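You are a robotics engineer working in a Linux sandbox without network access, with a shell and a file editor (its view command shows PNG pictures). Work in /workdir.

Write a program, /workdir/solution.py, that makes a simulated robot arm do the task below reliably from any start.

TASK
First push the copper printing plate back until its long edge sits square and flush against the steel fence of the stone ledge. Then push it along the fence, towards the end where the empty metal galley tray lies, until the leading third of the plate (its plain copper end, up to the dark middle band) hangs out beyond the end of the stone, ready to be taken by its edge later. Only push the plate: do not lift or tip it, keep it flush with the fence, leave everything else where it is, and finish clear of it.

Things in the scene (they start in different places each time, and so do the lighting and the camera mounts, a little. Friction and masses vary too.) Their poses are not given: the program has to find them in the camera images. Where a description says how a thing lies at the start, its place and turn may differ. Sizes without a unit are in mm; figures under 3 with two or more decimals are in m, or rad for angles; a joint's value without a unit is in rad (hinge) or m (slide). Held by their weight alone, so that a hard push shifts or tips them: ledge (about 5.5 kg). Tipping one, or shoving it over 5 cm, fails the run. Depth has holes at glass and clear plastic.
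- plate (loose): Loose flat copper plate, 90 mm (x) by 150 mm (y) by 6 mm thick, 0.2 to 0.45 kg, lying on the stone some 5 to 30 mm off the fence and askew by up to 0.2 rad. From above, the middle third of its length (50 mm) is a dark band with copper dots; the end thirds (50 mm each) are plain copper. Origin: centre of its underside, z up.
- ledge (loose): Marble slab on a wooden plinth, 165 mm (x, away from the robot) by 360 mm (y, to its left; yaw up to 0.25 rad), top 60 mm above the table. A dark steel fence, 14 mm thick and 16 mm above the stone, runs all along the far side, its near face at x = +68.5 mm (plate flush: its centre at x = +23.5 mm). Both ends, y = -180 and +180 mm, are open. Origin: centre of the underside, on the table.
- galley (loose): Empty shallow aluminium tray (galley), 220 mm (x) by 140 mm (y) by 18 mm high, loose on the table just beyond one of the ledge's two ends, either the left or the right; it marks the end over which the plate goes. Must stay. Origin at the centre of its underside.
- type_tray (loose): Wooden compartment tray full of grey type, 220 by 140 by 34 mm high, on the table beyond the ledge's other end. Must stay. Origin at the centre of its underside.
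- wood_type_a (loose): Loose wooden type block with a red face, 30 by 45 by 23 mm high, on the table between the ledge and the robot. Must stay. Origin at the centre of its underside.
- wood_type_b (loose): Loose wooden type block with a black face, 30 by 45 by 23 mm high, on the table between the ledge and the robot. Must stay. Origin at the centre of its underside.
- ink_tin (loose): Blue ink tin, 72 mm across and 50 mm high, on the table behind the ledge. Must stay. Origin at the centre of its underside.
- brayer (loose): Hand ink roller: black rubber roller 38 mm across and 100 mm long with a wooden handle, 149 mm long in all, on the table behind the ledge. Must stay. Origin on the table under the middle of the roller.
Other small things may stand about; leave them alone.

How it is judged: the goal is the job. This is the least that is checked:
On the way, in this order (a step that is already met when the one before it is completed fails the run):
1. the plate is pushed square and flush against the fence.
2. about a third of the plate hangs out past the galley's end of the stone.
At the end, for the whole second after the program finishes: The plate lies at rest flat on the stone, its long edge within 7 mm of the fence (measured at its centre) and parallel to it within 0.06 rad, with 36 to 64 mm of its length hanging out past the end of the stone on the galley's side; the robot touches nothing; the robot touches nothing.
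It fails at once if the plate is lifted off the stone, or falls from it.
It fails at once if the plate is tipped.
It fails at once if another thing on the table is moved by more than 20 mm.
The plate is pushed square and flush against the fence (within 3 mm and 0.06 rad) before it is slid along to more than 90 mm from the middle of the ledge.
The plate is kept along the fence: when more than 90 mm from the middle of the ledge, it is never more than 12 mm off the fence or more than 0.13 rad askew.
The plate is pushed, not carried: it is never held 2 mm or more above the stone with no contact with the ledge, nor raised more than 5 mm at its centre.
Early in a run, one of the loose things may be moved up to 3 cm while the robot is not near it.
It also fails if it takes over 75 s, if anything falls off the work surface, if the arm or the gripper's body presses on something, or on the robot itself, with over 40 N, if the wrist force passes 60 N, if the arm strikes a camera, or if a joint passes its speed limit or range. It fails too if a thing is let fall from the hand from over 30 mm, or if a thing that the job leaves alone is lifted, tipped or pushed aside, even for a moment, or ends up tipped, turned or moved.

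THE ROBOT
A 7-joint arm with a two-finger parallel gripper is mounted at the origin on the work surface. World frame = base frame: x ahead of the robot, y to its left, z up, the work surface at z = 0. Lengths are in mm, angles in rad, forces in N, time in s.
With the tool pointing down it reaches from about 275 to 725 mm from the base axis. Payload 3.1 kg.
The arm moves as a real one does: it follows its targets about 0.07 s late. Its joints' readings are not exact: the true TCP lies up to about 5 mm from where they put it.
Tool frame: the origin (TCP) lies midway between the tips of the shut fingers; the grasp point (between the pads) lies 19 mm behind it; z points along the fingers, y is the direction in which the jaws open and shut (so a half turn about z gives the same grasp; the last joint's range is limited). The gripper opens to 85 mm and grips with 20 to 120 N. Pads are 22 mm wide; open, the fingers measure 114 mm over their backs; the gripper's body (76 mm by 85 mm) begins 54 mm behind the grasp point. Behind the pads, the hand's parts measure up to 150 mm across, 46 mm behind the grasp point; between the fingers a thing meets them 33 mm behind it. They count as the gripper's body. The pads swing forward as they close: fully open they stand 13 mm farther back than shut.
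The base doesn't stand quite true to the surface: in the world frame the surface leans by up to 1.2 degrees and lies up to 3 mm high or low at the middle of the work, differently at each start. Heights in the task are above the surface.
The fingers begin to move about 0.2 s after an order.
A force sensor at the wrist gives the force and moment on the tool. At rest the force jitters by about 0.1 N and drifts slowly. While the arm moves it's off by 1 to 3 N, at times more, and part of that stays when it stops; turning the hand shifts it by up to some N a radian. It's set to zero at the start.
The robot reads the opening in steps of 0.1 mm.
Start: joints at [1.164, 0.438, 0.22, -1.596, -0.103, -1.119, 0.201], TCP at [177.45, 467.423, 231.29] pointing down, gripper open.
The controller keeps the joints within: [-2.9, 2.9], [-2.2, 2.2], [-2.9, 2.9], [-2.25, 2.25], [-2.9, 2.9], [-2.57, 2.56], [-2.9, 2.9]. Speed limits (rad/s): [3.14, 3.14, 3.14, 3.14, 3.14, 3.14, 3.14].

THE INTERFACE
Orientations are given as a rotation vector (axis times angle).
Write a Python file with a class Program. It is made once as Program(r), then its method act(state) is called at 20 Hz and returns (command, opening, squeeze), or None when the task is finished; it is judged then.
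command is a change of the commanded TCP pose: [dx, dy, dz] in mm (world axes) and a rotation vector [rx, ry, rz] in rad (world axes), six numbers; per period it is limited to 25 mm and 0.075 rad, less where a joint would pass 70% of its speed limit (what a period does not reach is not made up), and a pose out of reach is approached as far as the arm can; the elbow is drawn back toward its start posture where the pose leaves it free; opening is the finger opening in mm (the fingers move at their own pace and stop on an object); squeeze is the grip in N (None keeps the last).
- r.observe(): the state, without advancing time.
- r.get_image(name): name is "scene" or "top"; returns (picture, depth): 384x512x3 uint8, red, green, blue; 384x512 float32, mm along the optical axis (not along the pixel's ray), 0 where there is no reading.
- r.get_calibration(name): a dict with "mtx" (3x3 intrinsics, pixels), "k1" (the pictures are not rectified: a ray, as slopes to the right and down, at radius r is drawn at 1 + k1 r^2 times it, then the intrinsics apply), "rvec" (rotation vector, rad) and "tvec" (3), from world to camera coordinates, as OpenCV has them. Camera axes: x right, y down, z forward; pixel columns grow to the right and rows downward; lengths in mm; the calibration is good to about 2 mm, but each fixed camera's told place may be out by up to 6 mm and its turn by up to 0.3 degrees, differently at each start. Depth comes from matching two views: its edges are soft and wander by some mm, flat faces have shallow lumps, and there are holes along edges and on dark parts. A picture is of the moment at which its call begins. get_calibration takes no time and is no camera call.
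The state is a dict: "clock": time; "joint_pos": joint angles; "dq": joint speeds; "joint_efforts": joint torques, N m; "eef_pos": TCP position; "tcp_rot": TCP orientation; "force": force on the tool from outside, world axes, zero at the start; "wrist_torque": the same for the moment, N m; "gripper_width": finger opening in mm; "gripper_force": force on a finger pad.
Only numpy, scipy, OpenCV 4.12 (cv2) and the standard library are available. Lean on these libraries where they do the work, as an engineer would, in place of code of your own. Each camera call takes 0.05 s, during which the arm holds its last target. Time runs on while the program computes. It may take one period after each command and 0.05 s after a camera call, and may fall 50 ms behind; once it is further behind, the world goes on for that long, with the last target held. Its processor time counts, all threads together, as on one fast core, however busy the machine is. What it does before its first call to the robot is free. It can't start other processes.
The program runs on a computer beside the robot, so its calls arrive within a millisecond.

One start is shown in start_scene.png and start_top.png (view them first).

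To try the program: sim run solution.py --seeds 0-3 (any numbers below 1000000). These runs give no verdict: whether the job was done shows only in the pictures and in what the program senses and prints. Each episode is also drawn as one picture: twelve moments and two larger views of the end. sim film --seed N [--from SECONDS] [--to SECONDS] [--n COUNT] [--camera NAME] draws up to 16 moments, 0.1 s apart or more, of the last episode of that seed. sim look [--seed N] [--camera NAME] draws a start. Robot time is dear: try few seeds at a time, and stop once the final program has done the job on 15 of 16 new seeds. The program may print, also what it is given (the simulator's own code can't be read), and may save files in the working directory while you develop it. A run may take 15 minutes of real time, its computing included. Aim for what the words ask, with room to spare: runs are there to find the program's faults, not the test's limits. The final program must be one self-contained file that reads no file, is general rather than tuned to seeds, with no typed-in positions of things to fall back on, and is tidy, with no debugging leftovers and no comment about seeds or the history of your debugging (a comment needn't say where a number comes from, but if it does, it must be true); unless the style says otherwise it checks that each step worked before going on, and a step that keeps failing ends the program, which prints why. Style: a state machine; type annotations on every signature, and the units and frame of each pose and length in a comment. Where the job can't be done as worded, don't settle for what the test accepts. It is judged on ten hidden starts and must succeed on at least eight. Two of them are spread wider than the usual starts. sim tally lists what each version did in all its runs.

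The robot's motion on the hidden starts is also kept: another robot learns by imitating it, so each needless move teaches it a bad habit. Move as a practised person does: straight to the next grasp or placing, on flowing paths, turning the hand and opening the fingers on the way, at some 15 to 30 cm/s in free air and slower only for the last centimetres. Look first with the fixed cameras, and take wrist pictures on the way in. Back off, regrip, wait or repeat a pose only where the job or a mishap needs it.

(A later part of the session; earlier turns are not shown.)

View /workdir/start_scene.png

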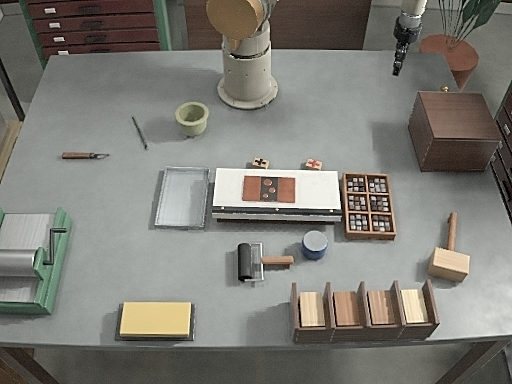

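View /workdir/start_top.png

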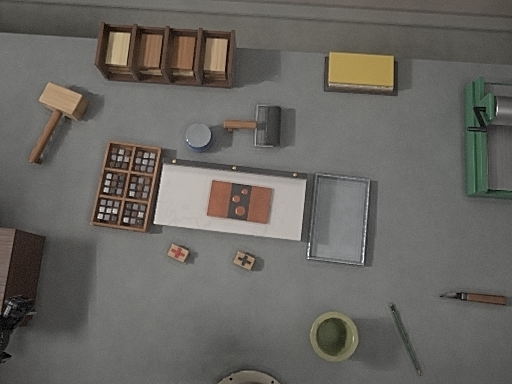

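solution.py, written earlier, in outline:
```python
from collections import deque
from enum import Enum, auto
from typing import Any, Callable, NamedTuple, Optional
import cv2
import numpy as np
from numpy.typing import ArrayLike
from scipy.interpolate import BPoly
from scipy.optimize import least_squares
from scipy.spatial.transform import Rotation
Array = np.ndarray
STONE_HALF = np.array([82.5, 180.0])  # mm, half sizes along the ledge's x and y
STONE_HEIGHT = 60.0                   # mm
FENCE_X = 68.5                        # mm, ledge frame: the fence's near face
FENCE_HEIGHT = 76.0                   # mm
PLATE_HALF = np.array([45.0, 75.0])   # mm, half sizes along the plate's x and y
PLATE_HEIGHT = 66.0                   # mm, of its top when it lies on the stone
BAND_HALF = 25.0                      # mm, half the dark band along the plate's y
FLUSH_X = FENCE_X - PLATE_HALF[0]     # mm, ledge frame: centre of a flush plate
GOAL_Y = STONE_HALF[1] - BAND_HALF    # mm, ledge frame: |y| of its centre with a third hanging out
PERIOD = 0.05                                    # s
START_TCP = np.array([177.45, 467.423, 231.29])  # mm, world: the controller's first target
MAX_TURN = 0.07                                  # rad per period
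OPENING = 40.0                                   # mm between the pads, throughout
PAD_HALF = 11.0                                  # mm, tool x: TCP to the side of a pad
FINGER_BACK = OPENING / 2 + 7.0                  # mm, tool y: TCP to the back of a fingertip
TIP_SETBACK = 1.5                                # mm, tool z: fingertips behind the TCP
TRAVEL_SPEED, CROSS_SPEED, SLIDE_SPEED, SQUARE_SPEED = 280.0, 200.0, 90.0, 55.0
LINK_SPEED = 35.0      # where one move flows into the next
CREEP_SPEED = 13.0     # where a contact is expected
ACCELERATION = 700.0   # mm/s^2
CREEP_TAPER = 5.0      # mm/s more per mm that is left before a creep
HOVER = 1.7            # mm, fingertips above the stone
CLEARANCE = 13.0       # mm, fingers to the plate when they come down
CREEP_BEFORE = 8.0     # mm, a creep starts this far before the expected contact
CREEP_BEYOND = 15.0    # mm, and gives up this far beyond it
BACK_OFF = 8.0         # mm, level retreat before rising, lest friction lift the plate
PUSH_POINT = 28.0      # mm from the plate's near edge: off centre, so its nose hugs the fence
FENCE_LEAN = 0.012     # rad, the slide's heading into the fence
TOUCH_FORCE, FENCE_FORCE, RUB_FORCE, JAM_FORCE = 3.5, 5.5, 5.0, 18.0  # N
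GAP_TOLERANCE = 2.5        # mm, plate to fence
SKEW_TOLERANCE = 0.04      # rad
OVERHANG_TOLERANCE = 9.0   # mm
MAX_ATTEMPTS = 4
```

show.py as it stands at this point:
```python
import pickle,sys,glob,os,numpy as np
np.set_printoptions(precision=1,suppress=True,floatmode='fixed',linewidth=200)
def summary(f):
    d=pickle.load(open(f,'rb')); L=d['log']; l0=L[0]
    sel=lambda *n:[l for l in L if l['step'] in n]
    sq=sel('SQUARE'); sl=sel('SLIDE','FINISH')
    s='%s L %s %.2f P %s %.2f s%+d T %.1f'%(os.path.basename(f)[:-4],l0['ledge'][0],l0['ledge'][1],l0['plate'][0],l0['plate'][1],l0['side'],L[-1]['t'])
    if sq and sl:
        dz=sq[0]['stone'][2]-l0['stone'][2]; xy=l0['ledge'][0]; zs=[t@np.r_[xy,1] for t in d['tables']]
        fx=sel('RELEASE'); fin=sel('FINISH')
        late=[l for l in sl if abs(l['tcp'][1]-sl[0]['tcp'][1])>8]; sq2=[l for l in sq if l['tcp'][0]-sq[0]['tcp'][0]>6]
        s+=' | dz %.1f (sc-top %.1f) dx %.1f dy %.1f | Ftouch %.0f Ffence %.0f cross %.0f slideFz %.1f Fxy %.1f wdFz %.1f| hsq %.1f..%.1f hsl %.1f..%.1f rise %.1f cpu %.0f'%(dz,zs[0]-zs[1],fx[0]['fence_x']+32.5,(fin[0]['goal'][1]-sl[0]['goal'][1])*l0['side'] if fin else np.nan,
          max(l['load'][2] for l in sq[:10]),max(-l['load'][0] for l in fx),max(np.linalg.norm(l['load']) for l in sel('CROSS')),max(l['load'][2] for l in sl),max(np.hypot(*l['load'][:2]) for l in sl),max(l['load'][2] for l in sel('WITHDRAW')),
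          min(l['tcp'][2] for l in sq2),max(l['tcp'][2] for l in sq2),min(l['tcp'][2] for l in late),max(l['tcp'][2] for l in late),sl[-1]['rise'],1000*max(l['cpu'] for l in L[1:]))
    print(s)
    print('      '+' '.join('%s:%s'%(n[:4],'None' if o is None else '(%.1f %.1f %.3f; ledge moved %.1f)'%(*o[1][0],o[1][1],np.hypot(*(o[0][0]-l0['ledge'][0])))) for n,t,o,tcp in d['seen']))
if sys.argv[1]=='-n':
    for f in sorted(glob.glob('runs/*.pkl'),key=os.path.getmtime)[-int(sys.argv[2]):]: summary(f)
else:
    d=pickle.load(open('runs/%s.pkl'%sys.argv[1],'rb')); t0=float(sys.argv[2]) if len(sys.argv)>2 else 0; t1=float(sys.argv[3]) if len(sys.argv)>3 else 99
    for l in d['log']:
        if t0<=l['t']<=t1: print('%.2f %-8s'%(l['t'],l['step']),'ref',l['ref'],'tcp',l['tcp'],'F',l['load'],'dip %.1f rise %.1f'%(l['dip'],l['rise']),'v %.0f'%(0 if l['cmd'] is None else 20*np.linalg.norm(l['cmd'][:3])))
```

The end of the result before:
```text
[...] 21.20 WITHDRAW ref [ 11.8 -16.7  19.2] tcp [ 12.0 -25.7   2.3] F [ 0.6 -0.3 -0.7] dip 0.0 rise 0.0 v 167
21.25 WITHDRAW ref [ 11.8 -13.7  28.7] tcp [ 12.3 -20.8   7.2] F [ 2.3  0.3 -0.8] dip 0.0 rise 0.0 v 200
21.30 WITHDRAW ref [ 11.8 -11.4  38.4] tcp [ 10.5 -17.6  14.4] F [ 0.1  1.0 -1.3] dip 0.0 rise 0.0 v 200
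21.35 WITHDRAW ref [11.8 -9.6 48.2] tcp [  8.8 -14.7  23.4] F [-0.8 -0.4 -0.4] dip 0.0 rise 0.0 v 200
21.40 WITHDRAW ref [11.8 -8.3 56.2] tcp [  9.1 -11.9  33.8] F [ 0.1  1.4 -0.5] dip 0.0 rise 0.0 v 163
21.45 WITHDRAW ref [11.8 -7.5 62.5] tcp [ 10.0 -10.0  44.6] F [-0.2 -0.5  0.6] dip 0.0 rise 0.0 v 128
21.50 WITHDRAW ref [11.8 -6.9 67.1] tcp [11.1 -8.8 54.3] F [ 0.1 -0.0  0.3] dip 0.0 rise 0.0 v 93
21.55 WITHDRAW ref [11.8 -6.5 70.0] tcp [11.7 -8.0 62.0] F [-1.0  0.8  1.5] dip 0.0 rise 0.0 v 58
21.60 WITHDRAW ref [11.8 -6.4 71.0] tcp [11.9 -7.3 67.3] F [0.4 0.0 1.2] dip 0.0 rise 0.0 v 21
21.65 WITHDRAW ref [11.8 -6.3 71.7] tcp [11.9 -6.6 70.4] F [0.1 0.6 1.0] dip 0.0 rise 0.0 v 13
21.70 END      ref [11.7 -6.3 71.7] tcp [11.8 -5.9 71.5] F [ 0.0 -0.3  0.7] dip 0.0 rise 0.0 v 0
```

```bash
cd /workdir; python3 show.py 9729 12.6 14.7; echo; python3 show.py 33509 5.9 9.2; cat > pv.py <<'E'
import pickle,sys,numpy as np,cv2
from solution import *
import solution
d=pickle.load(open('runs/%s.pkl'%sys.argv[1],'rb'))
class Rb:
    def get_calibration(s,n): return d['cal'][n]
    def get_image(s,n): return s.im
r=Rb(); out=[]
L=Pose(*d['log'][0]['ledge'])
for n,step,t,im in d['pics']:
    c=Camera(r,n); c.table=d['tables'][0 if n=='scene' else 1]; r.im=im; c.snap(); l=c.find_ledge(); p=l and c.find_plate(l); print(n,step,t,l,p)
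    xy=(l or L).to_parent(grid(np.array([130,270])*3)/3)
    a=c.sample(im[0],c.lift(xy,66))[...,::-1].copy()
    if p:
        q=p.to_parent(PLATE_HALF*[[1,1],[1,-1],[-1,-1],[-1,1]]); cv2.polylines(a,[np.round((q+[130,270])[:,::-1]).astype('i4')],True,(0,255,0),1)
    cv2.putText(a,f'{n} {step} {t:.1f}',(4,14),0,.5,(0,255,255)); out.append(a)
while len(out)%3: out.append(out[0]*0)
cv2.imwrite('x.png',np.vstack([np.hstack(out[i:i+3]) for i in range(0,len(out),3)]))
E
python3 pv.py 33509
```

View /workdir/x.png

```text
12.60 SLIDE    ref [ 11.3 147.9   1.7] tcp [ 10.8 160.4   0.2] F [0.3 1.0 0.2] dip 0.4 rise 0.0 v 90
12.65 SLIDE    ref [ 11.4 143.4   1.7] tcp [ 12.0 156.7   0.4] F [6.0 0.1 2.3] dip 0.3 rise 0.0 v 90
12.70 SLIDE    ref [ 11.4 138.9   1.7] tcp [ 12.3 152.9   0.3] F [1.6 4.7 1.3] dip 0.2 rise 0.0 v 90
12.75 SLIDE    ref [ 11.5 134.4   1.7] tcp [ 12.6 147.5   0.5] F [0.2 3.1 2.3] dip 0.2 rise 0.0 v 90
12.80 SLIDE    ref [ 11.5 129.9   1.7] tcp [ 12.2 142.7   0.4] F [-3.6  9.2  0.8] dip 0.1 rise 0.0 v 90
12.85 SLIDE    ref [ 11.6 125.4   1.7] tcp [ 11.9 138.1   0.2] F [-3.9 15.3 11.4] dip 0.1 rise 0.1 v 90
12.90 SLIDE    ref [ 11.6 120.9   1.7] tcp [ 12.1 133.6   0.2] F [-2.1 15.6 28.3] dip 0.1 rise 0.2 v 90
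12.95 SLIDE    ref [ 11.7 116.4   1.7] tcp [ 11.9 128.2   0.2] F [-2.3  1.4  9.8] dip 0.0 rise 0.3 v 90
13.00 SLIDE    ref [ 11.7 111.9   1.7] tcp [ 12.3 123.7   0.4] F [2.6 0.3 0.6] dip 0.0 rise 0.3 v 90
13.05 SLIDE    ref [ 11.8 107.4   1.7] tcp [ 12.5 119.2   0.6] F [ 4.6 -1.1  1.1] dip 0.0 rise 0.3 v 90
13.10 SLIDE    ref [ 11.8 102.9   1.7] tcp [ 12.0 115.5   0.4] F [-1.7  7.3 -0.1] dip 0.0 rise 0.3 v 90
13.15 SLIDE    ref [11.9 98.4  1.7] tcp [ 11.6 110.8   0.2] F [-2.2 16.8 24.0] dip 0.0 rise 0.4 v 90
13.20 SLIDE    ref [12.0 93.9  1.7] tcp [ 11.9 105.6   0.5] F [-0.1 -0.1  1.1] dip 0.0 rise 0.4 v 90
13.25 SLIDE    ref [12.0 89.4  1.7] tcp [ 12.1 101.3   0.5] F [3.1 0.3 0.9] dip 0.0 rise 0.4 v 90
13.30 SLIDE    ref [12.1 84.9  1.7] tcp [11.3 96.0  0.5] F [-0.1  0.7 -1.2] dip 0.0 rise 0.4 v 90
13.35 SLIDE    ref [12.1 80.4  1.7] tcp [11.4 90.5  0.5] F [ 1.2  0.1 -0.0] dip 0.0 rise 0.4 v 90
13.40 SLIDE    ref [12.2 75.9  1.7] tcp [11.4 85.6  0.7] F [ 0.3  0.5 -1.0] dip 0.0 rise 0.4 v 90
13.45 SLIDE    ref [12.2 71.4  1.7] tcp [11.7 81.0  1.0] F [-0.1  1.6  0.2] dip 0.0 rise 0.4 v 90
13.50 SLIDE    ref [12.3 66.9  1.7] tcp [11.9 76.4  1.3] F [-0.3  1.1 -1.1] dip 0.0 rise 0.4 v 90
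13.55 SLIDE    ref [12.3 62.4  1.7] tcp [12.1 71.9  1.6] F [-0.2  1.3 -0.7] dip 0.0 rise 0.4 v 90
13.60 SLIDE    ref [12.4 57.9  1.7] tcp [12.2 67.3  1.8] F [-0.1  1.0 -1.6] dip 0.0 rise 0.4 v 90
13.65 SLIDE    ref [12.4 53.4  1.7] tcp [12.3 62.8  1.9] F [-0.5  0.9 -1.1] dip 0.0 rise 0.4 v 90
13.70 SLIDE    ref [12.5 48.9  1.7] tcp [12.3 58.1  2.0] F [ 0.0  0.6 -0.9] dip 0.0 rise 0.4 v 90
13.75 SLIDE    ref [12.5 44.4  1.7] tcp [12.3 53.5  2.0] F [-0.3  1.1 -0.6] dip 0.0 rise 0.4 v 90
13.80 SLIDE    ref [12.6 39.9  1.7] tcp [12.3 48.9  2.1] F [-0.7 -0.2 -0.2] dip 0.0 rise 0.4 v 90
13.85 SLIDE    ref [12.7 35.4  1.7] tcp [12.3 44.2  2.2] F [-0.5  0.8 -0.4] dip 0.0 rise 0.4 v 90
13.90 SLIDE    ref [12.7 30.9  1.7] tcp [12.3 39.5  2.2] F [-0.7  0.2 -0.5] dip 0.1 rise 0.4 v 90
13.95 SLIDE    ref [12.8 26.4  1.7] tcp [12.2 34.9  2.3] F [-1.1  0.7 -0.4] dip 0.2 rise 0.4 v 90
14.00 SLIDE    ref [12.8 21.9  1.7] tcp [12.1 30.2  2.3] F [-0.3  1.0  0.2] dip 0.2 rise 0.4 v 90
14.05 SLIDE    ref [12.9 17.4  1.7] tcp [12.1 26.0  2.4] F [-0.4  1.0 -0.6] dip 0.3 rise 0.4 v 90
14.10 SLIDE    ref [12.9 12.9  1.7] tcp [12.0 22.2  2.3] F [-0.4  1.3  0.7] dip 0.3 rise 0.4 v 90
14.15 SLIDE    ref [13.0  8.4  1.7] tcp [12.0 18.3  2.3] F [-0.1  2.0 -0.2] dip 0.3 rise 0.4 v 90
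14.20 SLIDE    ref [13.0  3.9  1.7] tcp [12.1 14.2  2.4] F [-0.4  1.1 -0.7] dip 0.4 rise 0.4 v 90
14.25 SLIDE    ref [13.1 -0.6  1.7] tcp [12.9 10.0  2.9] F [-0.1  0.7 -1.2] dip 0.7 rise 0.4 v 90
14.30 SLIDE    ref [13.1 -5.1  1.7] tcp [13.9  5.3  3.6] F [ 0.3  1.3 -0.4] dip 1.2 rise 0.4 v 91
14.35 SLIDE    ref [13.2 -9.6  1.7] tcp [14.5  0.4  4.0] F [ 0.3  0.6 -0.0] dip 1.8 rise 0.4 v 91
14.40 SLIDE    ref [ 13.2 -14.1   1.7] tcp [14.6 -4.2  3.4] F [0.5 0.1 0.6] dip 1.9 rise 0.4 v 90
14.45 SLIDE    ref [ 13.3 -18.6   1.7] tcp [14.3 -8.7  2.2] F [0.0 1.2 0.3] dip 1.4 rise 0.4 v 90
14.50 SLIDE    ref [ 13.4 -23.1   1.7] tcp [ 13.7 -13.1   1.1] F [0.4 1.6 0.8] dip 1.0 rise 0.4 v 90
14.55 FINISH   ref [ 13.4 -27.6   1.7] tcp [ 13.2 -17.5   0.7] F [0.2 1.1 0.2] dip 0.7 rise 0.4 v 90
14.65 FINISH   ref [ 13.5 -32.1   1.7] tcp [ 13.2 -25.9   1.4] F [-0.5 -1.8 -0.0] dip 0.5 rise 0.4 v 90
14.70 FINISH   ref [ 13.5 -36.6   1.7] tcp [ 13.4 -27.0   1.6] F [-0.0  1.5 -0.8] dip 0.3 rise 0.4 v 90

5.90 CROSS    ref [ -10.7 -115.2   28.7] tcp [-21.4 -94.8  31.1] F [-0.7  0.2 -0.3] dip 0.0 rise 0.0 v 200
5.95 CROSS    ref [  -6.2 -124.0   27.4] tcp [ -16.3 -104.0   32.6] F [-0.5 -0.1 -0.1] dip 0.0 rise 0.0 v 200
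6.00 CROSS    ref [  -1.5 -132.5   25.2] tcp [ -11.9 -113.0   32.4] F [-0.9 -1.5  0.6] dip 0.0 rise 0.0 v 200
6.05 CROSS    ref [   3.2 -140.3   21.8] tcp [  -7.4 -122.0   31.4] F [ 0.8 -1.3  1.2] dip 0.0 rise 0.0 v 195
6.10 CROSS    ref [   6.9 -145.9   17.8] tcp [  -2.7 -130.6   29.5] F [-0.0  0.1  0.6] dip 0.0 rise 0.0 v 157
6.15 CROSS    ref [   9.7 -149.3   13.6] tcp [   2.1 -138.9   26.4] F [ 1.1 -0.2  0.1] dip 0.0 rise 0.0 v 123
6.20 CROSS    ref [  11.5 -150.9    9.4] tcp [   5.9 -145.9   22.4] F [ 0.8 -0.5  0.4] dip 0.0 rise 0.0 v 97
6.25 CROSS    ref [  12.5 -150.8    5.7] tcp [   7.6 -150.6   17.8] F [ 0.6 -0.7  0.9] dip 0.0 rise 0.0 v 77
6.30 CROSS    ref [  13.0 -149.3    3.0] tcp [   8.9 -152.5   12.6] F [ 0.8 -1.4 -1.0] dip 0.0 rise 0.0 v 62
6.35 CROSS    ref [  13.0 -146.9    1.8] tcp [  10.4 -152.1    7.7] F [ 0.4 -1.2 -1.3] dip 0.0 rise 0.0 v 53
6.40 CROSS    ref [  13.1 -146.3    1.7] tcp [  10.9 -150.4    3.8] F [ 0.4  1.2 -0.8] dip 0.0 rise 0.0 v 13
6.45 SLIDE    ref [  13.1 -142.8    1.7] tcp [  11.4 -149.6    1.8] F [ 0.7 -0.9 -1.6] dip 0.1 rise 0.0 v 70
6.50 SLIDE    ref [  13.1 -138.3    1.7] tcp [  12.1 -148.2    1.7] F [ 0.4 -0.7 -1.1] dip 0.0 rise 0.0 v 90
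6.55 SLIDE    ref [  13.2 -133.8    1.7] tcp [  13.1 -146.3    2.1] F [ 0.5 -0.8  0.6] dip 0.2 rise 0.0 v 90
6.60 SLIDE    ref [  13.3 -129.3    1.7] tcp [  13.5 -142.1    1.8] F [-0.2 -1.0 -1.1] dip 0.2 rise 0.0 v 90
6.65 SLIDE    ref [  13.3 -124.8    1.7] tcp [  14.3 -136.6    1.7] F [-0.7 -6.9  0.1] dip 0.2 rise 0.0 v 90
6.70 SLIDE    ref [  13.4 -120.3    1.7] tcp [  14.5 -130.9    1.5] F [-0.2 -2.6  1.5] dip 0.1 rise 0.0 v 90
6.75 SLIDE    ref [  13.4 -115.8    1.7] tcp [  14.2 -126.5    1.4] F [ 1.4 -4.6  2.9] dip 0.1 rise 0.0 v 90
6.80 SLIDE    ref [  13.5 -111.3    1.7] tcp [  13.9 -122.7    1.3] F [ 0.2 -8.0  8.1] dip 0.1 rise 0.1 v 90
6.85 SLIDE    ref [  13.5 -106.8    1.7] tcp [  13.7 -118.6    1.2] F [ 0.6 -8.6  9.7] dip 0.0 rise 0.2 v 90
6.90 SLIDE    ref [  13.6 -102.3    1.7] tcp [  13.6 -114.6    1.2] F [  0.5 -10.0  10.4] dip 0.0 rise 0.3 v 90
6.95 SLIDE    ref [ 13.6 -97.8   1.7] tcp [  13.6 -110.1    1.2] F [-0.7 -7.9  8.2] dip 0.0 rise 0.4 v 90
7.00 SLIDE    ref [ 13.7 -93.3   1.7] tcp [  13.6 -105.2    1.2] F [-0.0 -7.1  6.7] dip 0.0 rise 0.5 v 90
7.05 SLIDE    ref [ 13.7 -88.8   1.7] tcp [  13.6 -100.3    1.2] F [ 0.9 -6.4  5.7] dip 0.0 rise 0.6 v 90
7.10 SLIDE    ref [ 13.8 -84.3   1.7] tcp [ 13.7 -95.5   1.2] F [-0.1 -5.4  5.5] dip 0.0 rise 0.7 v 90
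7.15 SLIDE    ref [ 13.8 -79.8   1.7] tcp [ 13.8 -90.8   1.2] F [ 0.0 -4.1  5.0] dip 0.0 rise 0.7 v 90
7.20 SLIDE    ref [ 13.9 -75.3   1.7] tcp [ 13.7 -86.1   1.1] F [-0.3 -5.0  4.3] dip 0.0 rise 0.7 v 90
7.25 SLIDE    ref [ 14.0 -70.8   1.7] tcp [ 13.7 -81.6   1.1] F [ 0.4 -6.0  5.2] dip 0.0 rise 0.8 v 90
7.30 SLIDE    ref [ 14.0 -66.3   1.7] tcp [ 13.6 -77.3   1.1] F [ 0.4 -6.9  5.4] dip 0.0 rise 0.9 v 90
7.35 SLIDE    ref [ 14.1 -61.8   1.7] tcp [ 13.5 -72.9   1.1] F [-0.5 -6.7  6.7] dip 0.0 rise 1.0 v 90
7.40 SLIDE    ref [ 14.1 -57.3   1.7] tcp [ 13.4 -68.5   1.0] F [ 0.5 -7.0  7.0] dip 0.0 rise 1.1 v 90
7.45 SLIDE    ref [ 14.2 -52.8   1.7] tcp [ 13.2 -64.2   1.0] F [ 1.2 -6.8  8.4] dip 0.0 rise 1.2 v 90
7.50 SLIDE    ref [ 14.2 -48.3   1.7] tcp [ 13.0 -59.9   1.0] F [ 0.8 -7.7  8.9] dip 0.0 rise 1.3 v 90
7.55 SLIDE    ref [ 14.3 -43.8   1.7] tcp [ 12.7 -55.4   1.0] F [ 0.3 -7.1  6.5] dip 0.0 rise 1.4 v 90
7.60 SLIDE    ref [ 14.3 -39.3   1.7] tcp [ 12.5 -50.5   1.0] F [ 0.3 -4.6  3.4] dip 0.0 rise 1.4 v 90
7.65 SLIDE    ref [ 14.4 -34.8   1.7] tcp [ 12.4 -45.2   1.0] F [ 0.0 -2.8  0.7] dip 0.0 rise 1.4 v 90
7.70 SLIDE    ref [ 14.4 -30.3   1.7] tcp [ 12.5 -39.8   1.2] F [-0.0 -1.2 -0.6] dip 0.0 rise 1.4 v 90
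7.75 SLIDE    ref [ 14.5 -25.8   1.7] tcp [ 12.9 -34.8   1.7] F [-0.3 -1.6  0.2] dip 0.0 rise 1.4 v 90
7.80 SLIDE    ref [ 14.6 -21.3   1.7] tcp [ 13.6 -30.4   2.3] F [-0.3 -1.1  0.6] dip 0.0 rise 1.4 v 90
7.85 SLIDE    ref [ 14.6 -16.8   1.7] tcp [ 14.1 -26.1   2.8] F [-0.5 -0.2 -0.9] dip 0.0 rise 1.4 v 90
7.90 SLIDE    ref [ 14.7 -12.3   1.7] tcp [ 14.5 -21.7   3.3] F [-0.0 -0.9 -0.4] dip 0.1 rise 1.4 v 90
7.95 SLIDE    ref [14.7 -7.8  1.7] tcp [ 14.9 -17.3   3.8] F [ 1.0 -0.5 -0.1] dip 0.4 rise 1.4 v 90
8.00 SLIDE    ref [14.8 -3.3  1.7] tcp [ 15.2 -12.8   4.2] F [-0.5 -0.4 -0.1] dip 0.9 rise 1.4 v 90
8.05 SLIDE    ref [14.8  1.2  1.7] tcp [15.7 -8.3  4.6] F [-0.7 -0.0 -0.7] dip 1.3 rise 1.4 v 90
8.10 SLIDE    ref [14.9  5.7  1.7] tcp [15.9 -3.8  4.2] F [-0.3 -0.7  0.9] dip 1.5 rise 1.4 v 90
8.15 SLIDE    ref [14.9 10.2  1.7] tcp [15.8  0.7  3.4] F [ 0.8 -1.6  0.3] dip 1.2 rise 1.4 v 90
8.20 SLIDE    ref [15.0 14.7  1.7] tcp [15.4  5.1  2.6] F [ 0.4  0.2 -0.6] dip 0.8 rise 1.4 v 90
8.25 SLIDE    ref [15.0 19.2  1.7] tcp [15.0  9.5  2.2] F [-0.6 -0.9 -0.3] dip 0.6 rise 1.4 v 90
8.30 SLIDE    ref [15.1 23.7  1.7] tcp [14.9 13.9  2.3] F [-0.5 -0.0 -0.0] dip 0.4 rise 1.4 v 90
8.35 FINISH   ref [15.1 28.2  1.7] tcp [15.1 18.5  2.6] F [-0.2 -0.6 -0.7] dip 0.3 rise 1.4 v 90
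8.50 FINISH   ref [15.2 32.7  1.7] tcp [15.4 26.1  2.9] F [ 0.7  0.1 -0.5] dip 0.2 rise 1.4 v 90
8.55 FINISH   ref [15.3 37.2  1.7] tcp [15.0 25.4  2.9] F [ 0.1 -2.4 -0.2] dip 0.1 rise 1.4 v 90
8.60 FINISH   ref [15.3 41.7  1.7] tcp [14.8 29.0  2.9] F [-0.5  0.1 -1.7] dip 0.1 rise 1.4 v 90
8.65 FINISH   ref [15.4 46.2  1.7] tcp [15.2 34.8  3.0] F [ 0.1 -0.6 -0.9] dip 0.1 rise 1.4 v 90
8.70 FINISH   ref [15.4 50.2  1.7] tcp [15.5 40.6  3.0] F [ 0.5 -0.6 -1.2] dip 0.0 rise 1.4 v 81
8.75 FINISH   ref [15.4 52.0  1.7] tcp [15.5 45.7  3.0] F [ 0.8 -0.5 -0.6] dip 0.0 rise 1.4 v 34
8.80 FINISH   ref [15.4 52.9  1.7] tcp [15.4 50.2  3.0] F [ 0.5 -0.7 -0.5] dip 0.0 rise 1.4 v 18
8.85 FINISH   ref [15.4 53.0  1.7] tcp [15.4 53.6  3.0] F [ 0.6  0.1 -0.1] dip 0.0 rise 1.4 v 2
8.90 WITHDRAW ref [15.4 51.3  1.7] tcp [15.4 54.6  3.0] F [ 0.3  0.1 -0.1] dip 0.0 rise 1.4 v 35
8.95 WITHDRAW ref [15.4 47.8  1.9] tcp [15.4 54.2  3.0] F [ 0.1 -0.4 -0.5] dip 0.0 rise 1.4 v 70
9.00 WITHDRAW ref [15.4 42.7  3.4] tcp [15.6 53.9  3.0] F [ 0.3 -0.5 -0.3] dip 0.0 rise 1.4 v 105
9.05 WITHDRAW ref [15.4 38.6  6.4] tcp [15.8 53.3  3.0] F [ 1.3  1.6 -0.3] dip 0.0 rise 1.4 v 102
9.10 WITHDRAW ref [15.4 34.8 11.7] tcp [15.0 48.8  2.5] F [ 0.3  0.5 -1.1] dip 0.0 rise 1.4 v 130
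9.15 WITHDRAW ref [15.4 31.3 19.2] tcp [14.2 42.0  3.6] F [ 0.3 -0.5 -1.4] dip 0.0 rise 1.4 v 165
9.20 WITHDRAW ref [15.4 28.3 28.7] tcp [13.8 35.7  8.1] F [ 1.0 -0.5 -0.8] dip 0.0 rise 1.4 v 200
scene LOOK 0.0 Pose(xy=array([472.56699553,  72.80341047]), yaw=-0.0463134890364163) Pose(xy=array([-15.59311914, -37.40257472]), yaw=-0.13928545832511907)
top LOOK 0.0 Pose(xy=array([468.04083974,  80.29909866]), yaw=-0.04425905237162276) Pose(xy=array([-16.40564203, -36.87689204]), yaw=-0.1414647571758749)
scene APPROACH 2.15 Pose(xy=array([472.59531376,  72.78009596]), yaw=-0.04657216620359214) Pose(xy=array([-15.65434261, -37.35292741]), yaw=-0.13843678896773276)
scene RELEASE 5.35 Pose(xy=array([472.53179067,  72.81351942]), yaw=-0.04730872941571379) Pose(xy=array([ 23.75060794, -31.28449239]), yaw=0.0018749187159064554)
scene SLIDE 8.35 None None
top SLIDE 8.35 Pose(xy=array([464.49731758,   1.2366138 ]), yaw=-0.03990345549003074) None
scene WITHDRAW 9.65 Pose(xy=array([472.55249613,  72.16883025]), yaw=-0.04732224654283536) Pose(xy=array([ 23.75178226, 160.03052224]), yaw=-0.009881209721541821)
```

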